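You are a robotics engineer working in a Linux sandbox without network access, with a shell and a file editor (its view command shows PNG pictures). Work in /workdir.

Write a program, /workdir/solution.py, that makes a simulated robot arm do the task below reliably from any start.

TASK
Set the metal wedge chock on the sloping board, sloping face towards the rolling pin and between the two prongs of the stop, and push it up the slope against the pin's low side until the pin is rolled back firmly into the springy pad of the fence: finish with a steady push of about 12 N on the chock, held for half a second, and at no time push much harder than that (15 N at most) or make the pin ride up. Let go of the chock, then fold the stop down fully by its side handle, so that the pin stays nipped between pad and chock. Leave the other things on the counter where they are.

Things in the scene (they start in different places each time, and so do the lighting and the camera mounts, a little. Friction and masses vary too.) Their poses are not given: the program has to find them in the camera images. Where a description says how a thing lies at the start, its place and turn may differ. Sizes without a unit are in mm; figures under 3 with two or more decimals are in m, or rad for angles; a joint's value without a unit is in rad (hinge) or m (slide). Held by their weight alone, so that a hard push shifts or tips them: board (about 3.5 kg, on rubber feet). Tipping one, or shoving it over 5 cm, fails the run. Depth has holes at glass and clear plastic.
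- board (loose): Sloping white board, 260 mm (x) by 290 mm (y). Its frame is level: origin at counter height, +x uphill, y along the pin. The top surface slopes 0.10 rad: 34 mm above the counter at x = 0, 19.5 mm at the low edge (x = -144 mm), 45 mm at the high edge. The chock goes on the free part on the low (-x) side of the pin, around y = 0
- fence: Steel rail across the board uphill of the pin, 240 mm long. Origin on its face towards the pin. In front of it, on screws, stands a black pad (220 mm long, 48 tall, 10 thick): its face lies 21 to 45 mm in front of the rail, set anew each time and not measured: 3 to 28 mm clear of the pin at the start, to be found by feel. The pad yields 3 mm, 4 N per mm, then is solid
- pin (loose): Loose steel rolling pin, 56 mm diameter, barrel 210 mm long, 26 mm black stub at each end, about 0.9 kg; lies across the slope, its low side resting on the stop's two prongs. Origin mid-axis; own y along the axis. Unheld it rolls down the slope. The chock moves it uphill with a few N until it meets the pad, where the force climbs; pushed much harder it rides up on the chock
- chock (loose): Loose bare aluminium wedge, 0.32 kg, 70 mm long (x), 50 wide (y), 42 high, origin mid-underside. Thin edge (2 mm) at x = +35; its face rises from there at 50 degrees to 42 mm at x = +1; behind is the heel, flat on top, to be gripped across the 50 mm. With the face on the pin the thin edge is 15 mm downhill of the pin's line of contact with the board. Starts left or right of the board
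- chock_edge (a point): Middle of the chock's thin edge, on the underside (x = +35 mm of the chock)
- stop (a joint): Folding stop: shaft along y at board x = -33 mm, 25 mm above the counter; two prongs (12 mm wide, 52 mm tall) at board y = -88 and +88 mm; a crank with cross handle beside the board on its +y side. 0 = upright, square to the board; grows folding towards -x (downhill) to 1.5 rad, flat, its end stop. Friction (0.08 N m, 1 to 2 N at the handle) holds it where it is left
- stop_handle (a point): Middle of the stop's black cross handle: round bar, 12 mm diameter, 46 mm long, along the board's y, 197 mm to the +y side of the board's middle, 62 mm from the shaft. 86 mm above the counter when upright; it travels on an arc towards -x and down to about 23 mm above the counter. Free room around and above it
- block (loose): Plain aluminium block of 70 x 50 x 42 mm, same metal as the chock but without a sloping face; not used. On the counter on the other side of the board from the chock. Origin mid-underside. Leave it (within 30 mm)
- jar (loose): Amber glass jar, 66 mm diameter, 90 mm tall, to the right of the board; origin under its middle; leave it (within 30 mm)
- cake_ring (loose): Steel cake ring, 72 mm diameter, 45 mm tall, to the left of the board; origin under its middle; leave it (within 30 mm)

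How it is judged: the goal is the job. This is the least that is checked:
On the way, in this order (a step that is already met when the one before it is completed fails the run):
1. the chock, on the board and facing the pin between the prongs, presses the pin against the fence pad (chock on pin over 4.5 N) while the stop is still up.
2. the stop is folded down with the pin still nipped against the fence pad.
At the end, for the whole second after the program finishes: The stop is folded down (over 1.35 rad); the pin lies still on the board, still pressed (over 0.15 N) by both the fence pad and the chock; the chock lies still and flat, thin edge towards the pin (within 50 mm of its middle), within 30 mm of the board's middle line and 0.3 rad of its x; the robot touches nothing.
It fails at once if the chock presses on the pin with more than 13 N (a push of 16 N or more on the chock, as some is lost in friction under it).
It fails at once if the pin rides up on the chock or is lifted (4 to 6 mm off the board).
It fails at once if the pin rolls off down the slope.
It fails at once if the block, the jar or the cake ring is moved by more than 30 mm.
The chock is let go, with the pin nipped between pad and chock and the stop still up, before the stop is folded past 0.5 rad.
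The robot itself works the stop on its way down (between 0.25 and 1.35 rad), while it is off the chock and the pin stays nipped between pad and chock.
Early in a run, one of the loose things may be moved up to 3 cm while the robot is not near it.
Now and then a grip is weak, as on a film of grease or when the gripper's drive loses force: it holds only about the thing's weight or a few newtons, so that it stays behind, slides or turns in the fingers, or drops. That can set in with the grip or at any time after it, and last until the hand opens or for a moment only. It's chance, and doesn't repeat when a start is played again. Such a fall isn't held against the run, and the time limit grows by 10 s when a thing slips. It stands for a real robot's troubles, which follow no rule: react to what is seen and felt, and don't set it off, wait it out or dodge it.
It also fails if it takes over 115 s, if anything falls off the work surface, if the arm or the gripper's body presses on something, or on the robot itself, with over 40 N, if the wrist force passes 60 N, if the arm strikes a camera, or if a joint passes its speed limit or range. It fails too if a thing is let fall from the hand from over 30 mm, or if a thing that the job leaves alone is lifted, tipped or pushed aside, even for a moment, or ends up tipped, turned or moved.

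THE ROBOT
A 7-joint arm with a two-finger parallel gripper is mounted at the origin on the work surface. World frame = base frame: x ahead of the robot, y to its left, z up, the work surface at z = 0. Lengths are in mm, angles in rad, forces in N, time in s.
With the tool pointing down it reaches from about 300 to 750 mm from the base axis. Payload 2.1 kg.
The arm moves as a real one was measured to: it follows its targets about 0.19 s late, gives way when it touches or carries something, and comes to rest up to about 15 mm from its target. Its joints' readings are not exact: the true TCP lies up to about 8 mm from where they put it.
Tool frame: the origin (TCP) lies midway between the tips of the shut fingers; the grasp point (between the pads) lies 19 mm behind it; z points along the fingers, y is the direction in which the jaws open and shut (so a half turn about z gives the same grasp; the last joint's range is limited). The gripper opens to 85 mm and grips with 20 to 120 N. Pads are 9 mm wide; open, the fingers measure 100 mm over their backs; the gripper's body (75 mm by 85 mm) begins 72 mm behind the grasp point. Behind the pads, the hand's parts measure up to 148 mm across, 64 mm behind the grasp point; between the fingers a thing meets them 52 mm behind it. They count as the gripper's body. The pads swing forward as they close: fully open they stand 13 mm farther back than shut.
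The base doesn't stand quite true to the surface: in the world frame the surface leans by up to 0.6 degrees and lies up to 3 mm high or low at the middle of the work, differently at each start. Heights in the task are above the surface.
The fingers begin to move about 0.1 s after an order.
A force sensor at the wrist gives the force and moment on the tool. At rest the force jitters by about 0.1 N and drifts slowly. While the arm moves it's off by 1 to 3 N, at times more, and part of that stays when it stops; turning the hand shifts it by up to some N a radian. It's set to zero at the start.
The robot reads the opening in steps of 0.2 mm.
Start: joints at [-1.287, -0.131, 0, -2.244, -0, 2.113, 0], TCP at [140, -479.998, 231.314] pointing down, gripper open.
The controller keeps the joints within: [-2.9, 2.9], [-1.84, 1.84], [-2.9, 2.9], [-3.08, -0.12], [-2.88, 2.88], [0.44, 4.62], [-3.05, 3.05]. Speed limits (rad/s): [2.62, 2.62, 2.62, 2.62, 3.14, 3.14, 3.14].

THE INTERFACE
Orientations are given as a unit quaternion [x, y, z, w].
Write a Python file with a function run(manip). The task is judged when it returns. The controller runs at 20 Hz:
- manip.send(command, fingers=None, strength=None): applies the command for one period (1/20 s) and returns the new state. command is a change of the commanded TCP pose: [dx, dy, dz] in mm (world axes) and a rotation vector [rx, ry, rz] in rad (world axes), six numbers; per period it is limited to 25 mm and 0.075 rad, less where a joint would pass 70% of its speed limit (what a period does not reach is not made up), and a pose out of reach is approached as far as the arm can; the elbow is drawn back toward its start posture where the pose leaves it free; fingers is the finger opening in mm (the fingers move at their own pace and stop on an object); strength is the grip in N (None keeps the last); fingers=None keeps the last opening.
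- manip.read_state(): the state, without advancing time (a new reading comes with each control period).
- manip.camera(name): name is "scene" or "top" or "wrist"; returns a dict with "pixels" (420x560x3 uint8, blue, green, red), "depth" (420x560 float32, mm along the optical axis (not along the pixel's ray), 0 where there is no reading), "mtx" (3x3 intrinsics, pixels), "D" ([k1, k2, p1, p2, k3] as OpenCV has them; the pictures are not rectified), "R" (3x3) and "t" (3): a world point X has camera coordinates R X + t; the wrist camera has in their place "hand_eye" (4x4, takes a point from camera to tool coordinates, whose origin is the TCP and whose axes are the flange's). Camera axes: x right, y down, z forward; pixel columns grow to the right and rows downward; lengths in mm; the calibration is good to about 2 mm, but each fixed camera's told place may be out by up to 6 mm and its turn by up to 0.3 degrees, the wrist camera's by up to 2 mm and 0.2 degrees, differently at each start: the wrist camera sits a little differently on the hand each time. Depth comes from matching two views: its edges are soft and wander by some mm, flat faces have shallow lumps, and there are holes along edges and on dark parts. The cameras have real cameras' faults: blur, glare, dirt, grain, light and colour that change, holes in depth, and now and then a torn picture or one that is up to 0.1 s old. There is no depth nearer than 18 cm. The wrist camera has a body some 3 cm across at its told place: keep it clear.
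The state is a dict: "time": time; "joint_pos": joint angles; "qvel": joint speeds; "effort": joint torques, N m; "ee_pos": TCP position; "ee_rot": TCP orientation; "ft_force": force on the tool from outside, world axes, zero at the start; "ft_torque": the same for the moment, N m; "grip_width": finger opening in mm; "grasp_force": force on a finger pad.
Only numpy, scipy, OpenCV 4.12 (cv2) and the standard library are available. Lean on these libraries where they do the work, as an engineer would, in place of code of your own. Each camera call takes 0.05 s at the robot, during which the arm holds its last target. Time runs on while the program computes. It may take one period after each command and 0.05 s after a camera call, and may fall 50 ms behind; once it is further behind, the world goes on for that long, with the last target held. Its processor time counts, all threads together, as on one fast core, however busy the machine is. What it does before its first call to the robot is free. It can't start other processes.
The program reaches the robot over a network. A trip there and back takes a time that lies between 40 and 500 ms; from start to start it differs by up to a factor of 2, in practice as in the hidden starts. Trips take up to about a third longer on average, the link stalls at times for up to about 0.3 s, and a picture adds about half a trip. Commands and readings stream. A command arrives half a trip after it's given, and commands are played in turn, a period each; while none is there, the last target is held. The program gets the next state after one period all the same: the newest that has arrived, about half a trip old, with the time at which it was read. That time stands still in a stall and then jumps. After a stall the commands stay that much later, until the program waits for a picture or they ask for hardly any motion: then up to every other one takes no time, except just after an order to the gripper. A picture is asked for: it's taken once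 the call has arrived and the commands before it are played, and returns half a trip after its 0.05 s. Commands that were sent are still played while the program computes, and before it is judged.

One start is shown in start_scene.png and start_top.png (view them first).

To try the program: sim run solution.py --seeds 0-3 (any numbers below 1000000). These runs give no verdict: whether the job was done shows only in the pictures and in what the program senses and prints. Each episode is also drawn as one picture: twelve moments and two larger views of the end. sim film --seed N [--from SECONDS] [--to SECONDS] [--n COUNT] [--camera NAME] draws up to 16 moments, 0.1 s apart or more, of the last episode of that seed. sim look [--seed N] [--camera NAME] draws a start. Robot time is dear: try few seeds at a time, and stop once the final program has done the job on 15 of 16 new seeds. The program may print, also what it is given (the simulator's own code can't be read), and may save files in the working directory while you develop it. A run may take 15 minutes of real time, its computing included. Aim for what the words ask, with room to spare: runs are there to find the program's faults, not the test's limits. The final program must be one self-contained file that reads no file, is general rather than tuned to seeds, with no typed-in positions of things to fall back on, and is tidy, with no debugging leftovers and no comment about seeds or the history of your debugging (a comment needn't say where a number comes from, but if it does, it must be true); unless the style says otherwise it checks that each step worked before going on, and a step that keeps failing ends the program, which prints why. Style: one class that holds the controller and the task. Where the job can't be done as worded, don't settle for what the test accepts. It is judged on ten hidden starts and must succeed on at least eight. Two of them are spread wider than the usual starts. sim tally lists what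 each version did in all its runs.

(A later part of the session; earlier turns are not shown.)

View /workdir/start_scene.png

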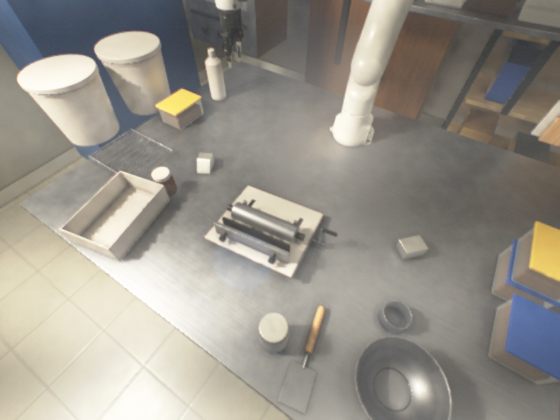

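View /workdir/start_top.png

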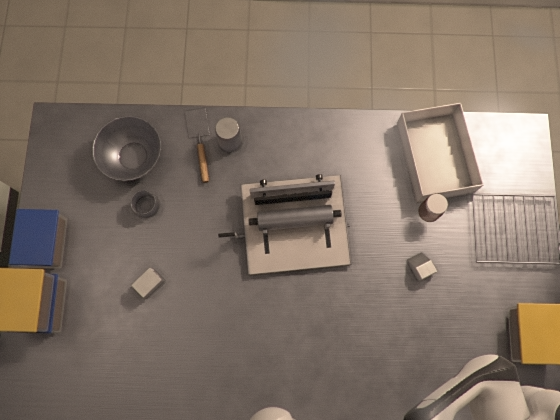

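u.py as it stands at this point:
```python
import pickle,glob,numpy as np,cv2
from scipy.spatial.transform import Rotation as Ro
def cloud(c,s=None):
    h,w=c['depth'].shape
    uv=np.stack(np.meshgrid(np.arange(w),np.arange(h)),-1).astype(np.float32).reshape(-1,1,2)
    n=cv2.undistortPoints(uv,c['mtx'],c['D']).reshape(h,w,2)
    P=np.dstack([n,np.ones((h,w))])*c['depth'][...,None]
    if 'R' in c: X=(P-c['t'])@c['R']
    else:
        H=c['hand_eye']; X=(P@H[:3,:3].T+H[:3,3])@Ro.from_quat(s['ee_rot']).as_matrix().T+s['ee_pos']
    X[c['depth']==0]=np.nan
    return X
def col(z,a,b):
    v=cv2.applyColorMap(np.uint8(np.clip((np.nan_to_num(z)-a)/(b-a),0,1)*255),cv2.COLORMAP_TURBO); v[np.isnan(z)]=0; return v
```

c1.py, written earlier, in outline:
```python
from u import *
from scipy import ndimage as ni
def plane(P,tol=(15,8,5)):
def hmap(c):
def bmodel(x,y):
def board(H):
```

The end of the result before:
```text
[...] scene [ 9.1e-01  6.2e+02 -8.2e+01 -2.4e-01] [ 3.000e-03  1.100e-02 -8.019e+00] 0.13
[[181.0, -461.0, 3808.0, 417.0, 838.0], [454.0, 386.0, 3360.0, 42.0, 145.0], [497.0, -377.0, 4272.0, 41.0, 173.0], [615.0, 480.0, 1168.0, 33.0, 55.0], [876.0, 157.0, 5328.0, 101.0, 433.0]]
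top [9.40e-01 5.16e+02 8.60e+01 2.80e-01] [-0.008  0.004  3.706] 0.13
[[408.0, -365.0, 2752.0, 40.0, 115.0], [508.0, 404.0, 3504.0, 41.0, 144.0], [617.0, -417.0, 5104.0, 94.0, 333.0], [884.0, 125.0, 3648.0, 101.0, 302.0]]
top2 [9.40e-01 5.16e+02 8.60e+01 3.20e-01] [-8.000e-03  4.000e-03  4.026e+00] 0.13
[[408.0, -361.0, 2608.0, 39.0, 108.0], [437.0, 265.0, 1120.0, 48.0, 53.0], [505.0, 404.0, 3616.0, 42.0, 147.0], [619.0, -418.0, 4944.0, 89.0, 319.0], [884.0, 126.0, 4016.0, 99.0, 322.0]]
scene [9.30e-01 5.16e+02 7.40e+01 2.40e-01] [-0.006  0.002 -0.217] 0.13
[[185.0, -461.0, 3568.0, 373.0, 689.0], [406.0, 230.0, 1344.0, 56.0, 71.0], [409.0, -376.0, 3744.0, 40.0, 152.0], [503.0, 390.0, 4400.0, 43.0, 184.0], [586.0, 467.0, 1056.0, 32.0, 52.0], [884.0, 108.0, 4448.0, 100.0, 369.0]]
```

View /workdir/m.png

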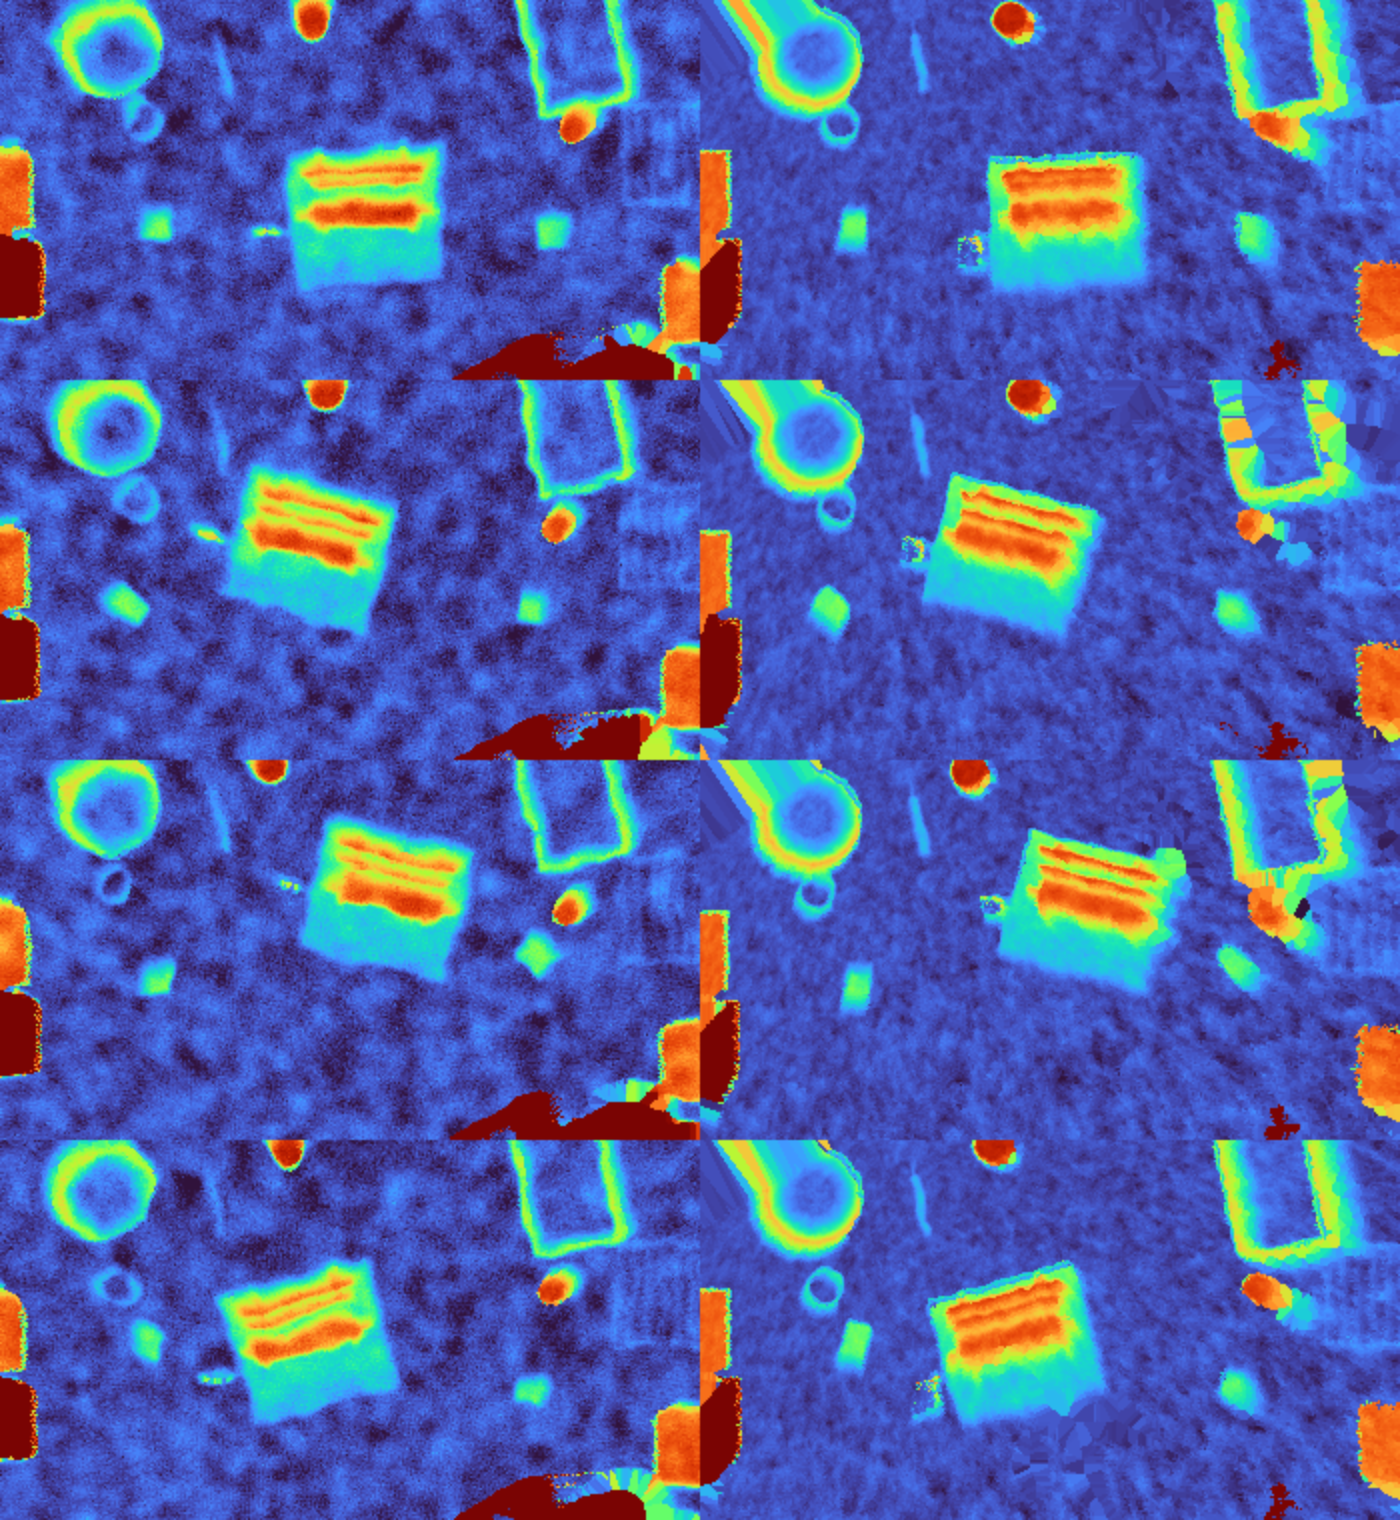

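```bash
cd /workdir; cat > exp1.py <<'E'
import pickle,time,numpy as np,cv2
from scipy.spatial.transform import Rotation as Ro
E
sed -n '/^def cloud/,/return X/p' u.py >> exp1.py; sed -n '2,/return out/p' c1.py >> exp1.py; cat >> exp1.py <<'E'
def down(yaw,pitch=0): return Ro.from_euler('z',yaw)*Ro.from_euler('y',-pitch)*Ro.from_euler('x',np.pi)
class A:
    def __init__(s,m):
        s.m=m; s.s=m.read_state(); s.p=np.array([140,-479.998,231.314]); s.r=down(-1.287); s.log=[]; s.pics=[]; s.tag=''
    def step(s,p=None,r=None,**k):
        p=s.p if p is None else p; r=s.r if r is None else r
        s.s=s.m.send(np.r_[p-s.p,(r*s.r.inv()).as_rotvec()],**k); s.p=np.array(p,float); s.r=r
        s.log.append((s.tag,s.p.copy(),r.as_quat(),s.s))
    def move(s,p,r,v=250,w=.9):
        p0,r0=s.p.copy(),s.r; dv=(r*r0.inv()).as_rotvec()
        n=int(max(np.linalg.norm(p-p0)/v,np.linalg.norm(dv)/w)*20*1.5)+3
        for i in range(1,n+1):
            u=i/n;u=u*u*(3-2*u); s.step(p0+(p-p0)*u,Ro.from_rotvec(dv*u)*r0)
    def wait(s,t,**k):
        for i in range(int(t*20)): s.step(**k)
    def pic(s,tag):
        c=s.m.camera('wrist'); st=s.m.read_state(); s.pics.append((tag,c,st))
        print(tag,round(st['time'],2),(st['ee_pos']-s.p).round(1),(Ro.from_quat(st['ee_rot'])*s.r.inv()).as_rotvec().round(4),st['ft_force'].round(2))
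def run(m):
    a=A(m); H,pl=hmap(m.camera('top')); _,bx,by,ba=board(H)
    bl=sorted([b for b in blobs(H) if 32<b[3]<52 and b[2]>2000],key=lambda b:b[4]); print(bx,by,ba,bl)
    ex=np.array([np.cos(ba),np.sin(ba),0]); ey=np.array([-ex[1],ex[0],0]); B=np.array([bx,by,0]); Z=np.array([0,0,1.])
    for b in sorted(bl[:2],key=lambda b:b[1]):
        for z in (170,110):
            a.tag='b';a.move(np.array([b[0]+70,b[1],z]),down(0)); a.wait(1.2); a.pic('blob%d_%d'%(b[4],z))
        a.move(a.p+Z*80,a.r)
    for t,x,y,z in (('bh',40,20,260),('bl',30,0,170),('bm',-30,0,150),('h',30,190,150)):
        a.tag=t;a.move(B+x*ex+y*ey+z*Z,down(ba)); a.wait(1.2); a.pic(t)
    a.move(B-80*ex+150*Z,down(ba),); a.wait(.5,fingers=0); a.move(B-80*ex+50*Z,down(ba),v=100); a.wait(1.5); a.pic('low')
    a.tag='slowx'
    for i in range(60): a.step(a.p-ex*.2)
    a.wait(1)
    for i in range(80): a.step(a.p+ex*.2)
    a.wait(1)
    a.tag='down'; f0=a.s['ft_force']
    for i in range(250):
        a.step(a.p-Z*.3)
        if a.s['ft_force'][2]-f0[2]>14: break
    a.wait(1.5); a.tag='px'
    for i in range(60): a.step(a.p+ex*.2)
    a.wait(1); a.tag='up'
    for i in range(60): a.step(a.p+Z*.5)
    a.wait(1)
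    pickle.dump((a.log,a.pics,(bx,by,ba)),open('d/e1_%d.pkl'%(bx),'wb'))
E
sim run exp1.py --seeds 1-2
```

```text
seed 1: ran (60.79 s, 0.08 s of it while the program computed)
  peaks (forces smoothed over 0.04 s; joint_speed as a share of its limit): {'wrist_N': 22.79, 'joint_speed': 0.21}
  printed:
    516.0 86.0 0.28000000000000136 [(np.float64(407.5813953488372), np.float64(-364.6279069767442), np.float64(2752.0), np.float32(39.95788), np.float32(115.27138)), (np.float64(507.74429223744295), np.float64(404.02739726027403), np.float64(3504.0), np.float32(41.15736), np.float32(144.36943))]
    blob115_170 4.34 [-2.5  2.7  2.4] [-0.0031 -0.0006 -0.0106] [ 1.93  6.86 -0.21]
    blob115_110 6.47 [-1.5  1.1 -0.3] [ 0.0027  0.0127 -0.0078] [1.9  6.76 0.13]
    blob144_170 13.53 [ 3.6 -3.9  1. ] [ 0.0013 -0.0217 -0.0006] [1.87 6.8  0.52]
    blob144_110 15.7 [ 0.8 -5.1 -1.5] [-0.0157  0.0042 -0.0082] [ 2.06  6.39 -0.19]
    bh 19.89 [ 6.1 -2.7  0.9] [-0.0192  0.0005 -0.0084] [ 1.4   7.91 -0.29]
    bl 22.26 [ 0.2 -3.7  0.8] [-0.0194  0.0088 -0.0063] [1.43 8.29 0.01]
    bm 24.39 [ 3.5 -1.7  1. ] [-0.0134  0.0126 -0.0082] [ 1.36  8.22 -0.1 ]
    h 27.43 [ 2.6 -1.8  1.4] [ 0.012  -0.0191  0.0099] [ 1.08  7.82 -0.  ]
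    low 32.99 [ 0.  -1.9  4. ] [-0.0108  0.0075 -0.0062] [0.89 8.22 0.27]
seed 2: ran (63.53 s, 0.06 s of it while the program computed)
  peaks (forces smoothed over 0.04 s; joint_speed as a share of its limit): {'wrist_N': 22.49, 'joint_speed': 0.27}
  printed:
    640.0 -78.0 -0.2399999999999991 [(np.float64(469.4922279792746), np.float64(383.5544041450778), np.float64(3088.0), np.float32(43.961136), np.float32(128.6711)), (np.float64(522.0505415162454), np.float64(-375.55956678700363), np.float64(4432.0), np.float32(44.643814), np.float32(187.837))]
    blob187_170 5.0 [ 0.2 -1.9  1.2] [-0.0201 -0.011  -0.0074] [0.   2.65 0.15]
    blob187_110 7.13 [-2.1  0.2 -1.4] [-0.0018  0.0144 -0.0065] [-0.38  2.13  0.05]
    blob128_170 14.11 [ 3.9 -4.1  1.1] [ 0.0018 -0.0232  0.0072] [ 0.05  2.44 -0.1 ]
    blob128_110 16.24 [ 1.1 -5.1 -0.9] [-0.0164  0.0038 -0.0029] [-0.34  2.39  0.33]
    bh 21.55 [1.2 0.6 0.9] [-0.001  -0.0202 -0.0043] [-0.04  1.92  0.06]
    bl 23.88 [ 0.7  2.2 -0.9] [ 0.0094  0.0104 -0.0103] [-0.32  1.69  0.51]
    bm 26.05 [3.7 1.6 0.5] [0.0126 0.0111 0.0035] [0.14 1.97 0.1 ]
    h 29.12 [0.4 0.4 2.1] [ 0.0168 -0.0169  0.0091] [0.17 1.84 0.08]
    low 34.66 [-0.8 -1.7  4.2] [-0.0107  0.0114 -0.0049] [-0.11  1.89 -0.08]
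seed 1 drawn, picture: /workdir/pics/film_6_1.png
seed 2 drawn, picture: /workdir/pics/film_6_2.png
2 run
```

```bash
cd /workdir; cat > v1.py <<'E'
from u import *
import sys
log,pics,b=pickle.load(open(sys.argv[1],'rb'))
r=[]
for t,c,s in pics[:8]:
    X=cloud(c,s); r.append(np.vstack([c['pixels'],col(X[...,2],-10,110)]))
cv2.imwrite('m.png',np.vstack([np.hstack(r[:4]),np.hstack(r[4:8])]))
E
python3 v1.py d/e1_516.pkl
cat >> u.py <<'E'
def plot(series,fn,W=1500,H=230):
    ims=[]
    for name,t,Y in series:
        Y=np.array(Y,float).reshape(len(t),-1); t=np.array(t); im=np.full((H,W,3),255,np.uint8); lo,hi=np.nanmin(Y),np.nanmax(Y)+1e-9
        st=10**np.floor(np.log10((hi-lo)/2)); st*=2 if (hi-lo)/st>10 else 1
        fy=lambda v:(H-10-(v-lo)/(hi-lo)*(H-25)); fx=lambda v:(50+(v-t[0])/(t[-1]-t[0])*(W-60))
        for v in np.arange(np.ceil(lo/st)*st,hi,st):
            cv2.line(im,(50,int(fy(v))),(W,int(fy(v))),(220,)*3); cv2.putText(im,'%.3g'%v,(0,int(fy(v))+4),0,.4,(0,0,0))
        for v in np.arange(np.ceil(t[0]),t[-1],1 if t[-1]-t[0]<45 else 5):
            cv2.line(im,(int(fx(v)),0),(int(fx(v)),H),(220,)*3); cv2.putText(im,'%d'%v,(int(fx(v)),H-2),0,.4,(0,0,0))
        for k in range(Y.shape[1]):
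            cv2.polylines(im,[np.int32(np.c_[fx(t),fy(Y[:,k])])],False,[(0,0,220),(0,150,0),(220,0,0),(0,0,0),(200,0,200),(0,160,200),(120,120,0)][k],1,cv2.LINE_AA)
        cv2.putText(im,name,(60,14),0,.5,(0,0,0)); ims.append(im)
    cv2.imwrite(fn,np.vstack(ims))
E
python3 -c "
from u import *
log,pics,b=pickle.load(open('d/e1_516.pkl','rb'))
i=[k for k,l in enumerate(log) if l[0]=='slowx'][0]; L=log[i-10:]
Rb=Ro.from_euler('z',b[2]).as_matrix()
t=[l[3]['time'] for l in L]; c=np.array([l[1] for l in L])@Rb; p=np.array([l[3]['ee_pos'] for l in L])@Rb; f=np.array([l[3]['ft_force'] for l in L])@Rb
re=[(Ro.from_quat(l[3]['ee_rot'])*Ro.from_quat(l[2]).inv()).as_rotvec()@Rb for l in L]
tq=np.array([l[3]['ft_torque'] for l in L])@Rb
plot([('cmd',t,c-c[0]),('pos',t,p-c[0]),('err',t,p-c),('f',t,f-f[0]),('roterr',t,re),('tq',t,tq-tq[0])],'p.png')
t=[l[3]['time'] for l in log]
plot([('f',t,[l[3]['ft_force'] for l in log]),('q',t,[l[3]['joint_pos'] for l in log]),('dt',t[1:],np.clip(np.diff(t),0,.5))],'p2.png',H=300)
"
```

View /workdir/m.png

View /workdir/p.png

View /workdir/p2.png

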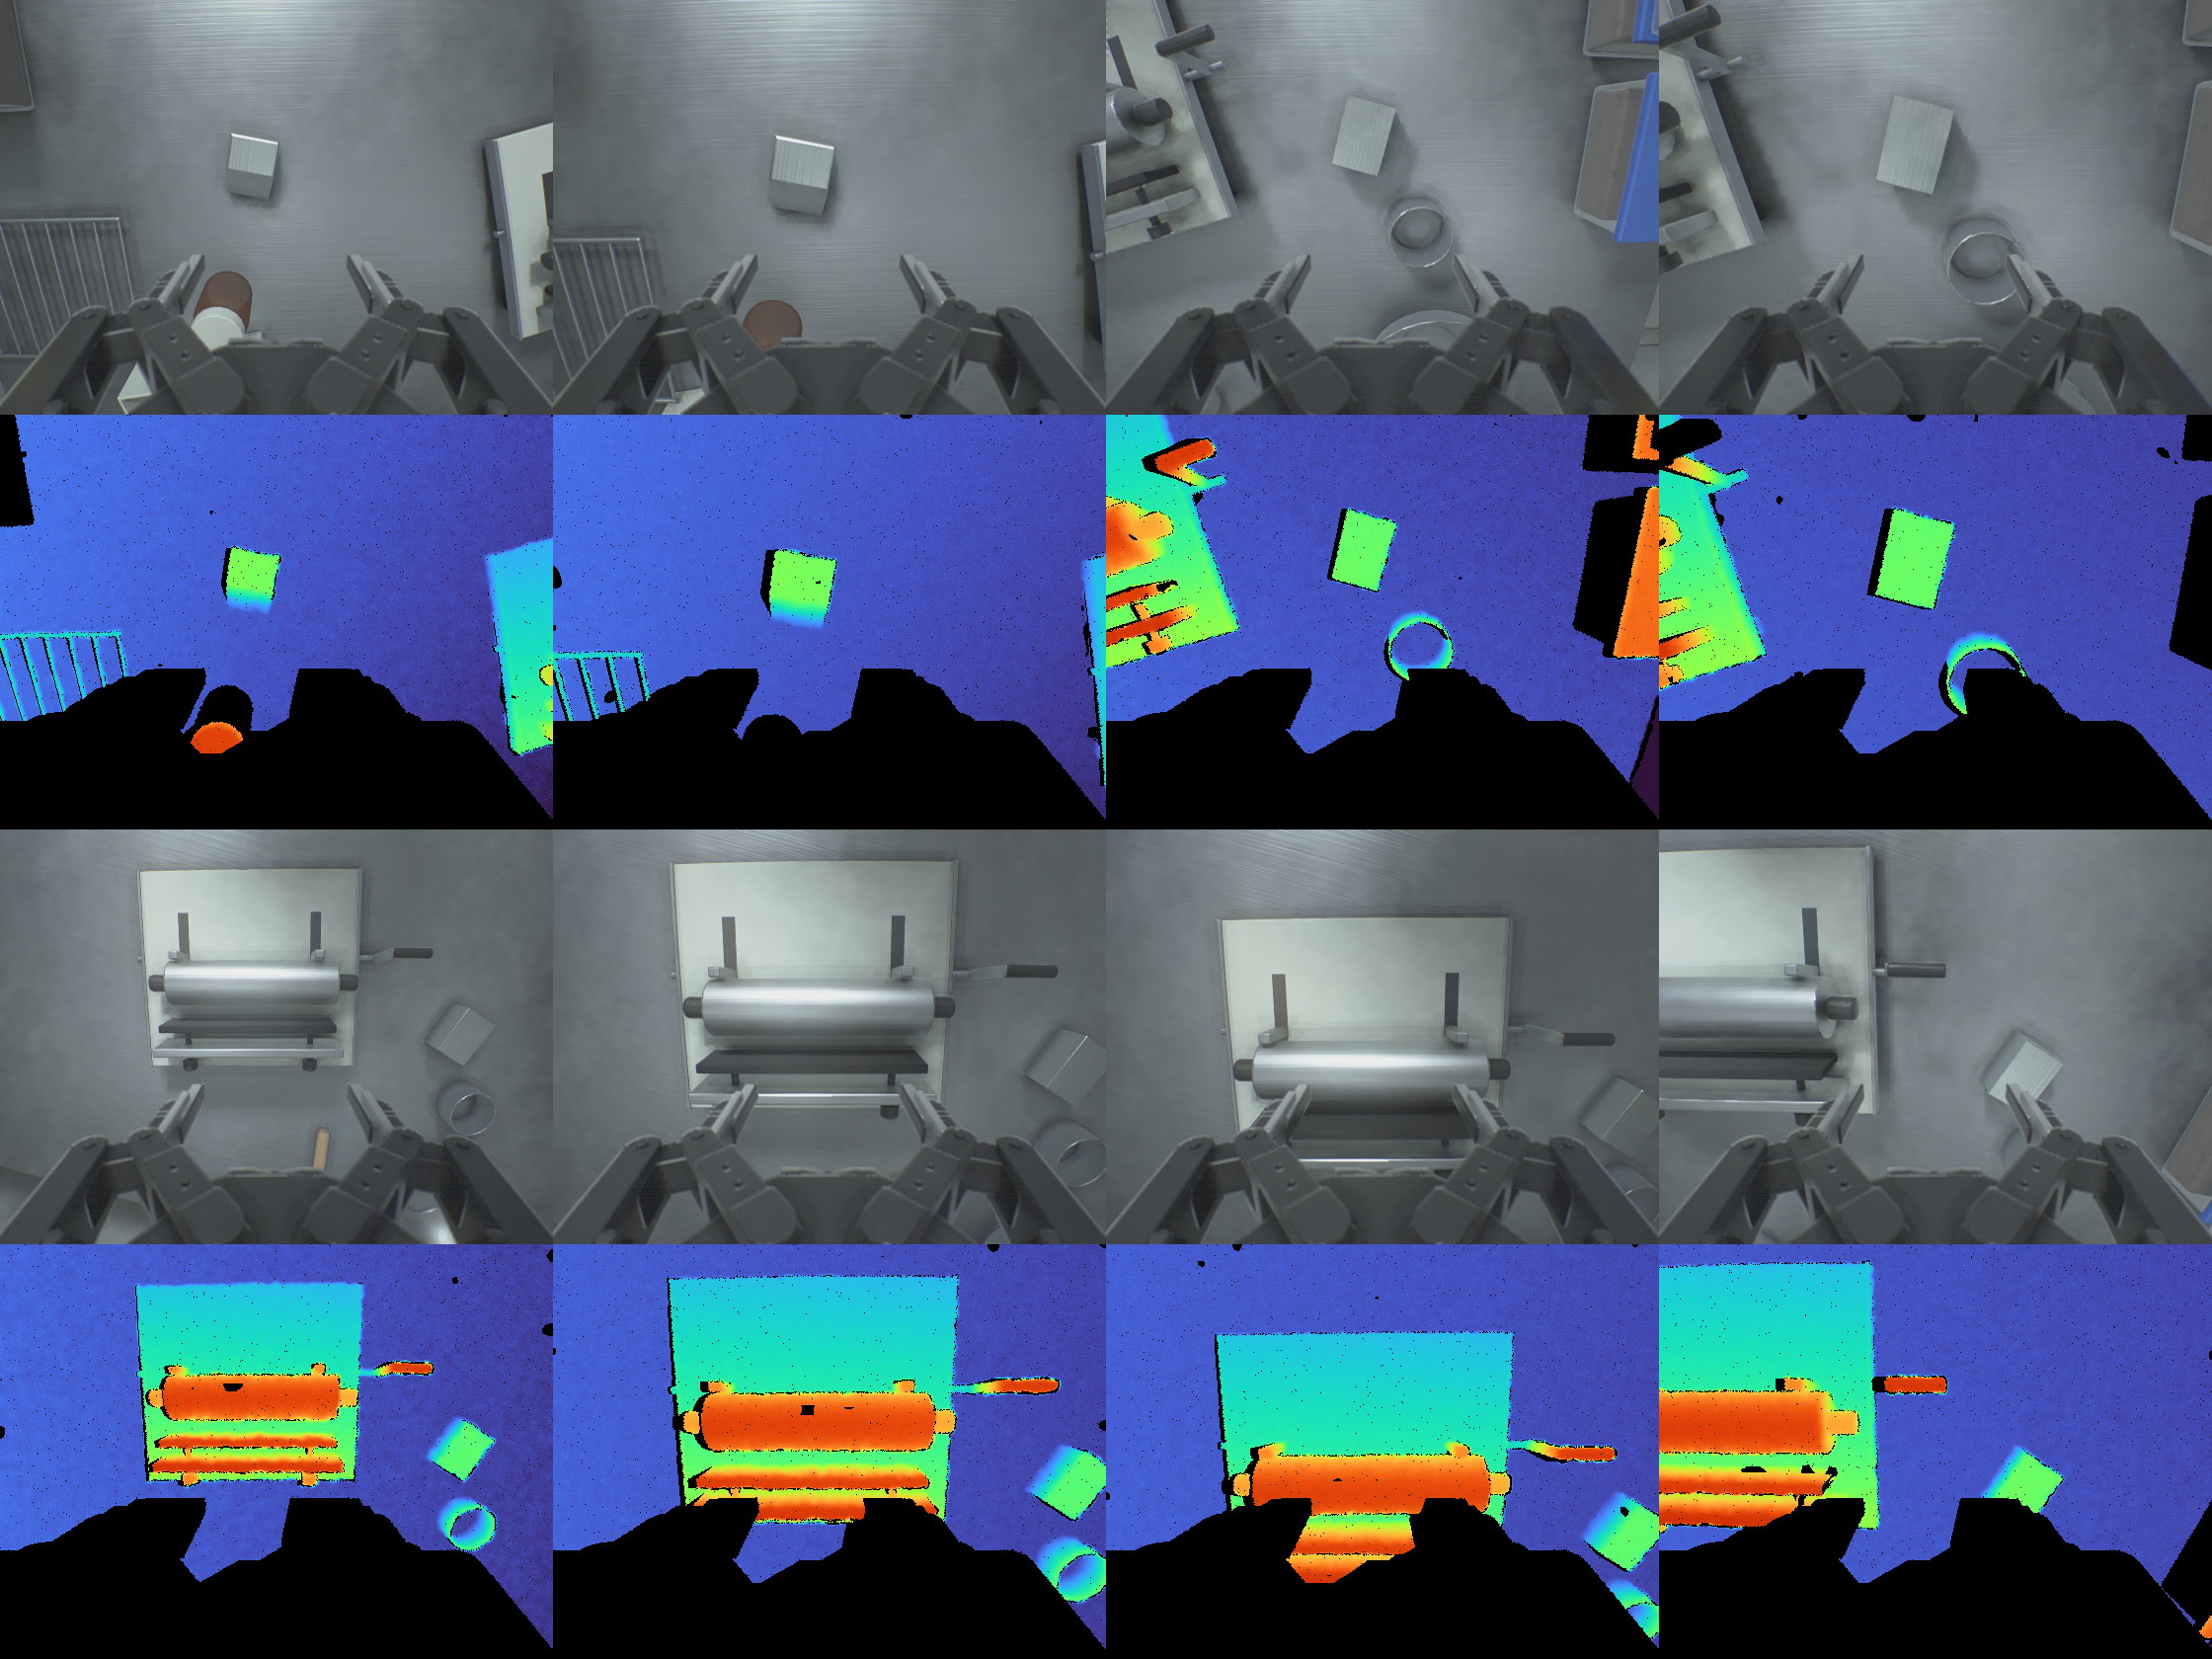

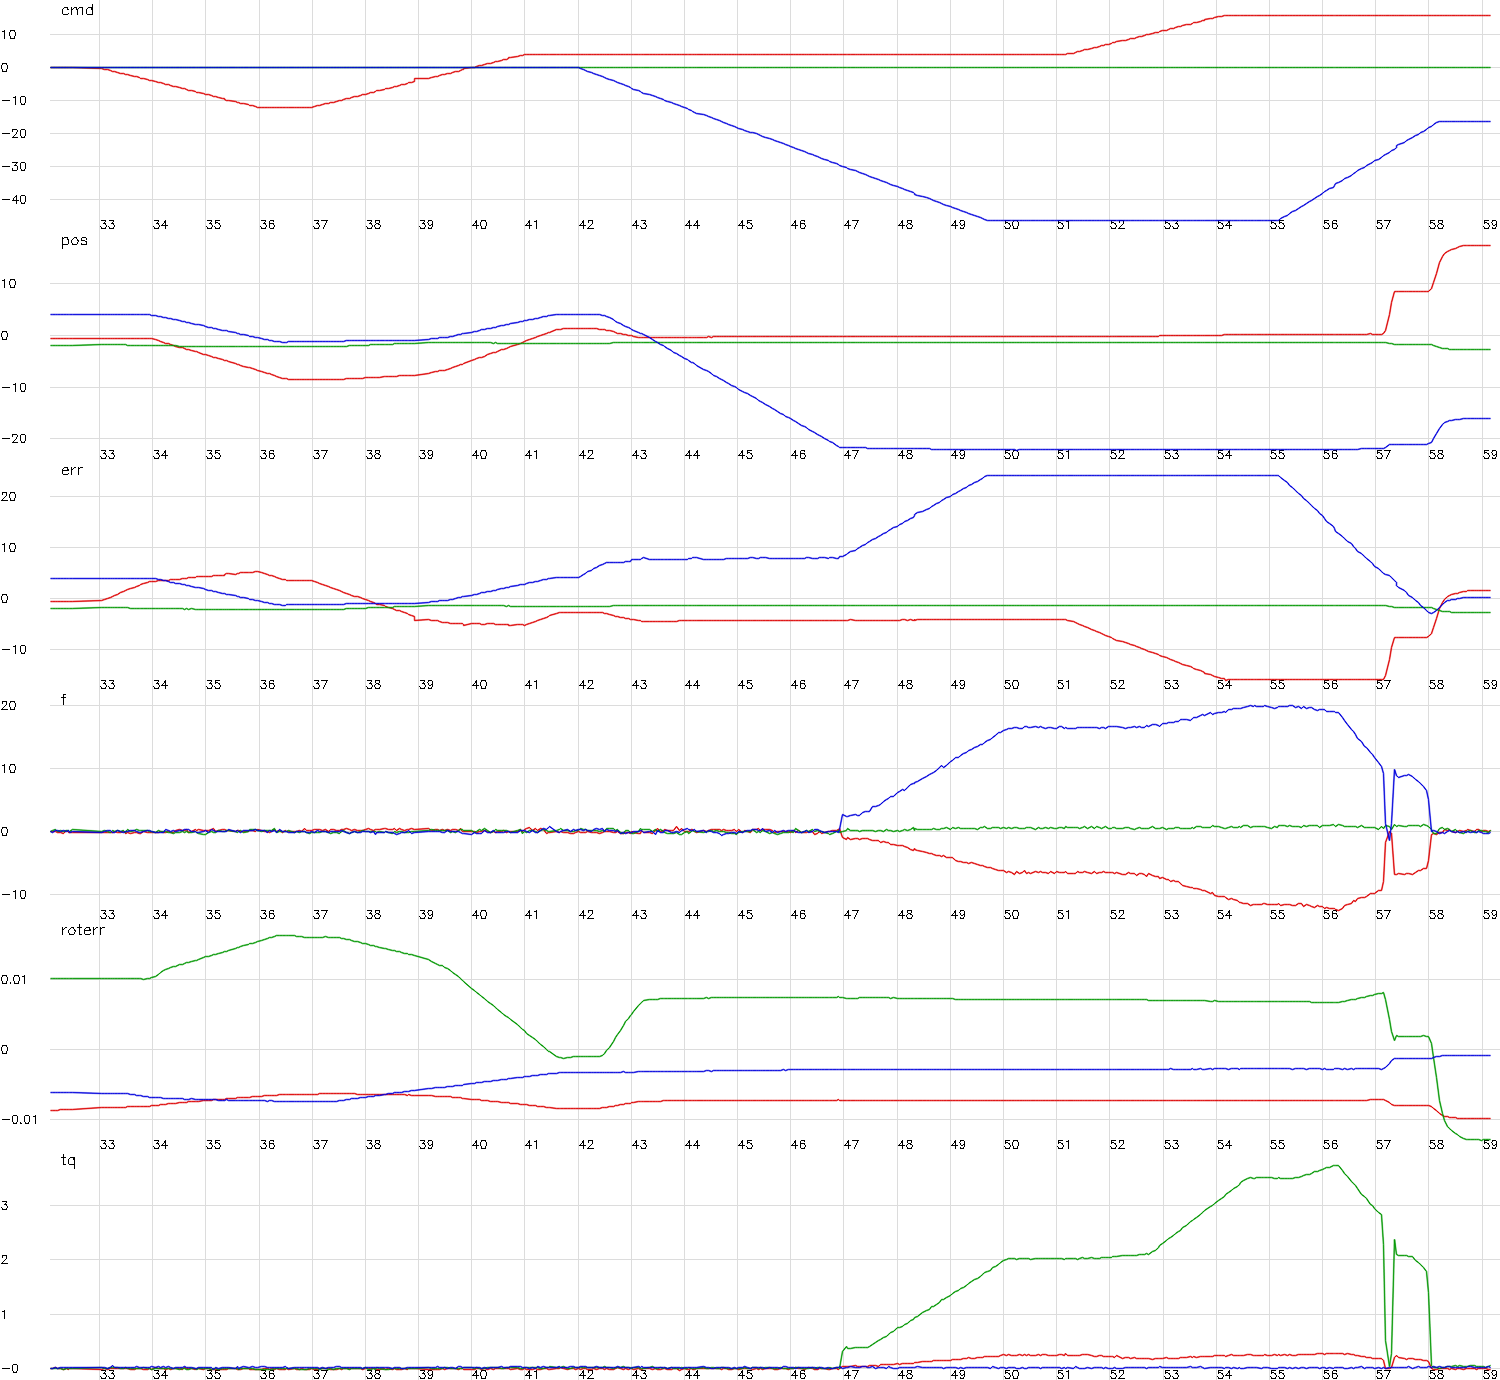

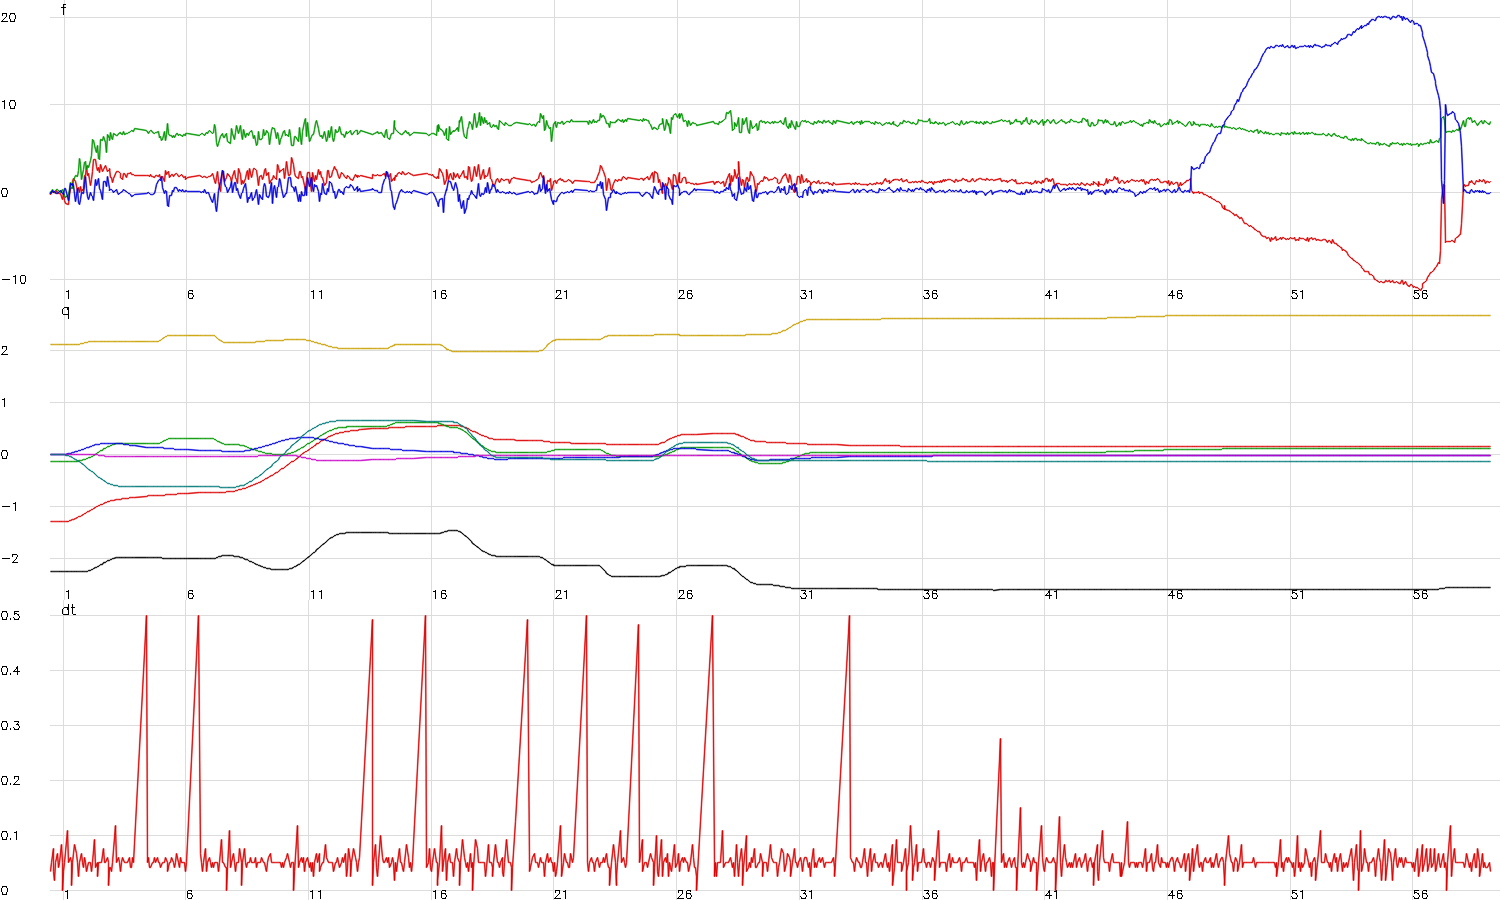

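```bash
cd /workdir; cat > f1.py <<'E'
from u import *
from c1 import plane
from scipy.optimize import least_squares as ls
ims=[]
for f in ('d/e1_516.pkl','d/e1_640.pkl'):
  log,pics,b=pickle.load(open(f,'rb'))
  for t,c,s in pics[4:9]:
    P=cloud(c,s).reshape(-1,3); P=P[np.isfinite(P[:,0])]
    Q=(P-[b[0],b[1],0])@Ro.from_euler('z',b[2]).as_matrix()
    k=((Q[:,0]<-165)|(abs(Q[:,1])>165))&(np.hypot(Q[:,0],Q[:,1])<330)
    pl=plane(Q[k],(10,4,2)); n=np.r_[-pl[:2],1]; R=Ro.align_vectors([n],[[0,0,1]])[0].as_matrix(); Q=(Q-[0,0,pl[2]])@R
    k=(Q[:,0]>-130)&(Q[:,0]<-50)&(abs(Q[:,1])<125); pb=plane(Q[k]-np.outer(Q[k,0],[0,0,.1]),(5,2,1))
    msg=''
    k=(abs(Q[:,0])<35)&(abs(Q[:,1])<70)&(Q[:,2]>72)
    if k.sum()>500:
      r=ls(lambda p:np.hypot(Q[k,0]-p[0]+p[1]*Q[k,1],Q[k,2]-p[2])-28,[0,0,62],loss='cauchy'); 
      Q=(Q-[r.x[0],0,0])@Ro.from_euler('z',r.x[1]).as_matrix(); msg=r.x.round(3)
    def edge(k,ax,sg,thr):
        v=sg*Q[k,ax]; h=Q[k,2]
        if k.sum()<50 or (h>thr).sum()<20: return np.nan
        return round(sg*np.percentile(v[h>thr],99),1)
    e=[edge((abs(Q[:,0]+140)<20)&(abs(Q[:,1]-y)<25),0,-1,12) for y in(-100,0,100)]
    e+=[edge((abs(Q[:,0]-x)<25)&(abs(Q[:,1]-145*sg)<25),1,sg,14) for sg in(-1,1) for x in(-105,80)]
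    k=(abs(Q[:,0]+40)<25)&(Q[:,1]>165)&(Q[:,1]<240)&(Q[:,2]>80)
    print(t,'tab',pl.round(4),'brd',pb.round(4),'pin',msg,np.array(e),np.percentile(Q[k],[2,50,98],axis=0).round(1).T.tolist() if k.sum() else '')
    if t in('bl','h','low'):
        im=np.zeros((560,1050,3),np.uint8)
        k=(abs(Q[:,1])<70)|((Q[:,1]>180)&(Q[:,1]<215))
        for q in Q[k]:
            cv2.circle(im,(int((q[0]+170)*3.4),int(500-q[2]*3.4)),0,(255,255,255) if q[1]<100 else (0,255,255))
        for x in range(-160,130,10): cv2.line(im,(int((x+170)*3.4),505),(int((x+170)*3.4),525 if x%50==0 else 512),(0,0,255))
        ims.append(im[130:])
cv2.imwrite('m.png',np.hstack([np.vstack(ims[:3]),np.vstack(ims[3:])]))
E
python3 f1.py
```

View /workdir/m.png

```text
bh tab [ 1.000e-04 -8.600e-03  9.759e-01] brd [-7.0000e-04 -6.0000e-04  3.3809e+01] pin [ 1.218e+00 -1.000e-03  6.161e+01] [-141.9 -142.5 -142.  -169.3 -169.6  125.8  131.8] [[-39.1, -34.6, -29.2], [165.5, 176.5, 191.0], [81.1, 91.5, 94.1]]
bl tab [-2.000e-04 -7.900e-03  7.911e-01] brd [ 6.00000e-04 -3.00000e-04  3.40426e+01] pin [ 2.2900e-01 -5.0000e-03  6.1666e+01] [-141.3 -141.5 -141.3 -169.4 -169.7  128.   136.1] [[-41.1, -36.4, -31.0], [165.6, 177.5, 195.4], [82.3, 91.4, 93.6]]
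bm tab [-5.0000e-04 -6.7000e-03  1.0273e+00] brd [ 1.10000e-03 -2.00000e-04  3.41464e+01] pin [ 6.1000e-02 -3.0000e-03  6.1719e+01] [-140.9 -141.  -141.  -168.5    nan  129.1    nan] [[-40.5, -37.2, -30.1], [165.6, 178.6, 195.9], [81.8, 91.6, 93.5]]
h tab [ 0.0027 -0.0059  2.0834] brd [-1.00000e-04  5.00000e-04  3.36067e+01] pin [ 3.8780e+00 -5.0000e-03  6.1783e+01] [-142.3 -141.3 -140.9    nan    nan  125.2  125.2] [[-41.0, -36.3, -30.7], [165.4, 178.3, 192.8], [81.4, 91.9, 93.9]]
low tab [-7.0000e-04 -4.8000e-03  1.2086e+00] brd [1.00000e-03 1.00000e-04 3.41857e+01] pin  [-141.  -140.5 -140.7 -165.5    nan  133.5    nan] 
bh tab [ 1.0300e-02 -9.0000e-04 -1.4808e+00] brd [3.00000e-04 2.00000e-04 3.45416e+01] pin [-4.169e+00 -5.000e-03  6.192e+01] [-141.  -141.9 -143.2 -158.7 -157.5  139.1  144.8] [[-41.4, -36.1, -31.6], [165.7, 183.9, 205.6], [82.0, 91.7, 93.8]]
bl tab [ 0.0102 -0.0023 -1.5916] brd [4.00000e-04 2.00000e-04 3.46407e+01] pin [-5.4640e+00  2.0000e-03  6.1889e+01] [-142.2 -141.6 -141.7 -157.3 -157.8  140.4  148.9] [[-40.4, -35.4, -29.5], [165.8, 183.5, 206.5], [83.8, 91.9, 93.7]]
bm tab [ 9.7000e-03 -4.0000e-04 -1.2263e+00] brd [ 1.80000e-03 -2.00000e-04  3.47978e+01] pin [-5.5830e+00 -2.0000e-03  6.1904e+01] [-141.3 -141.2 -141.  -156.7    nan  141.3  148.6] [[-41.2, -37.6, -30.7], [166.0, 185.0, 207.3], [80.9, 91.6, 93.6]]
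h tab [ 0.0137 -0.0008 -0.1343] brd [ 2.00000e-04 -2.00000e-04  3.43676e+01] pin [-2.5960e+00 -2.0000e-03  6.1897e+01] [-143.  -141.4 -141.7    nan    nan  137.6  138. ] [[-40.4, -35.5, -30.4], [165.9, 184.9, 205.1], [82.7, 92.0, 93.9]]
low tab [ 0.0091  0.0018 -0.7709] brd [7.0000e-04 3.0000e-04 3.4799e+01] pin  [-146.5 -146.9 -146.9 -154.     nan  144.9    nan]
```

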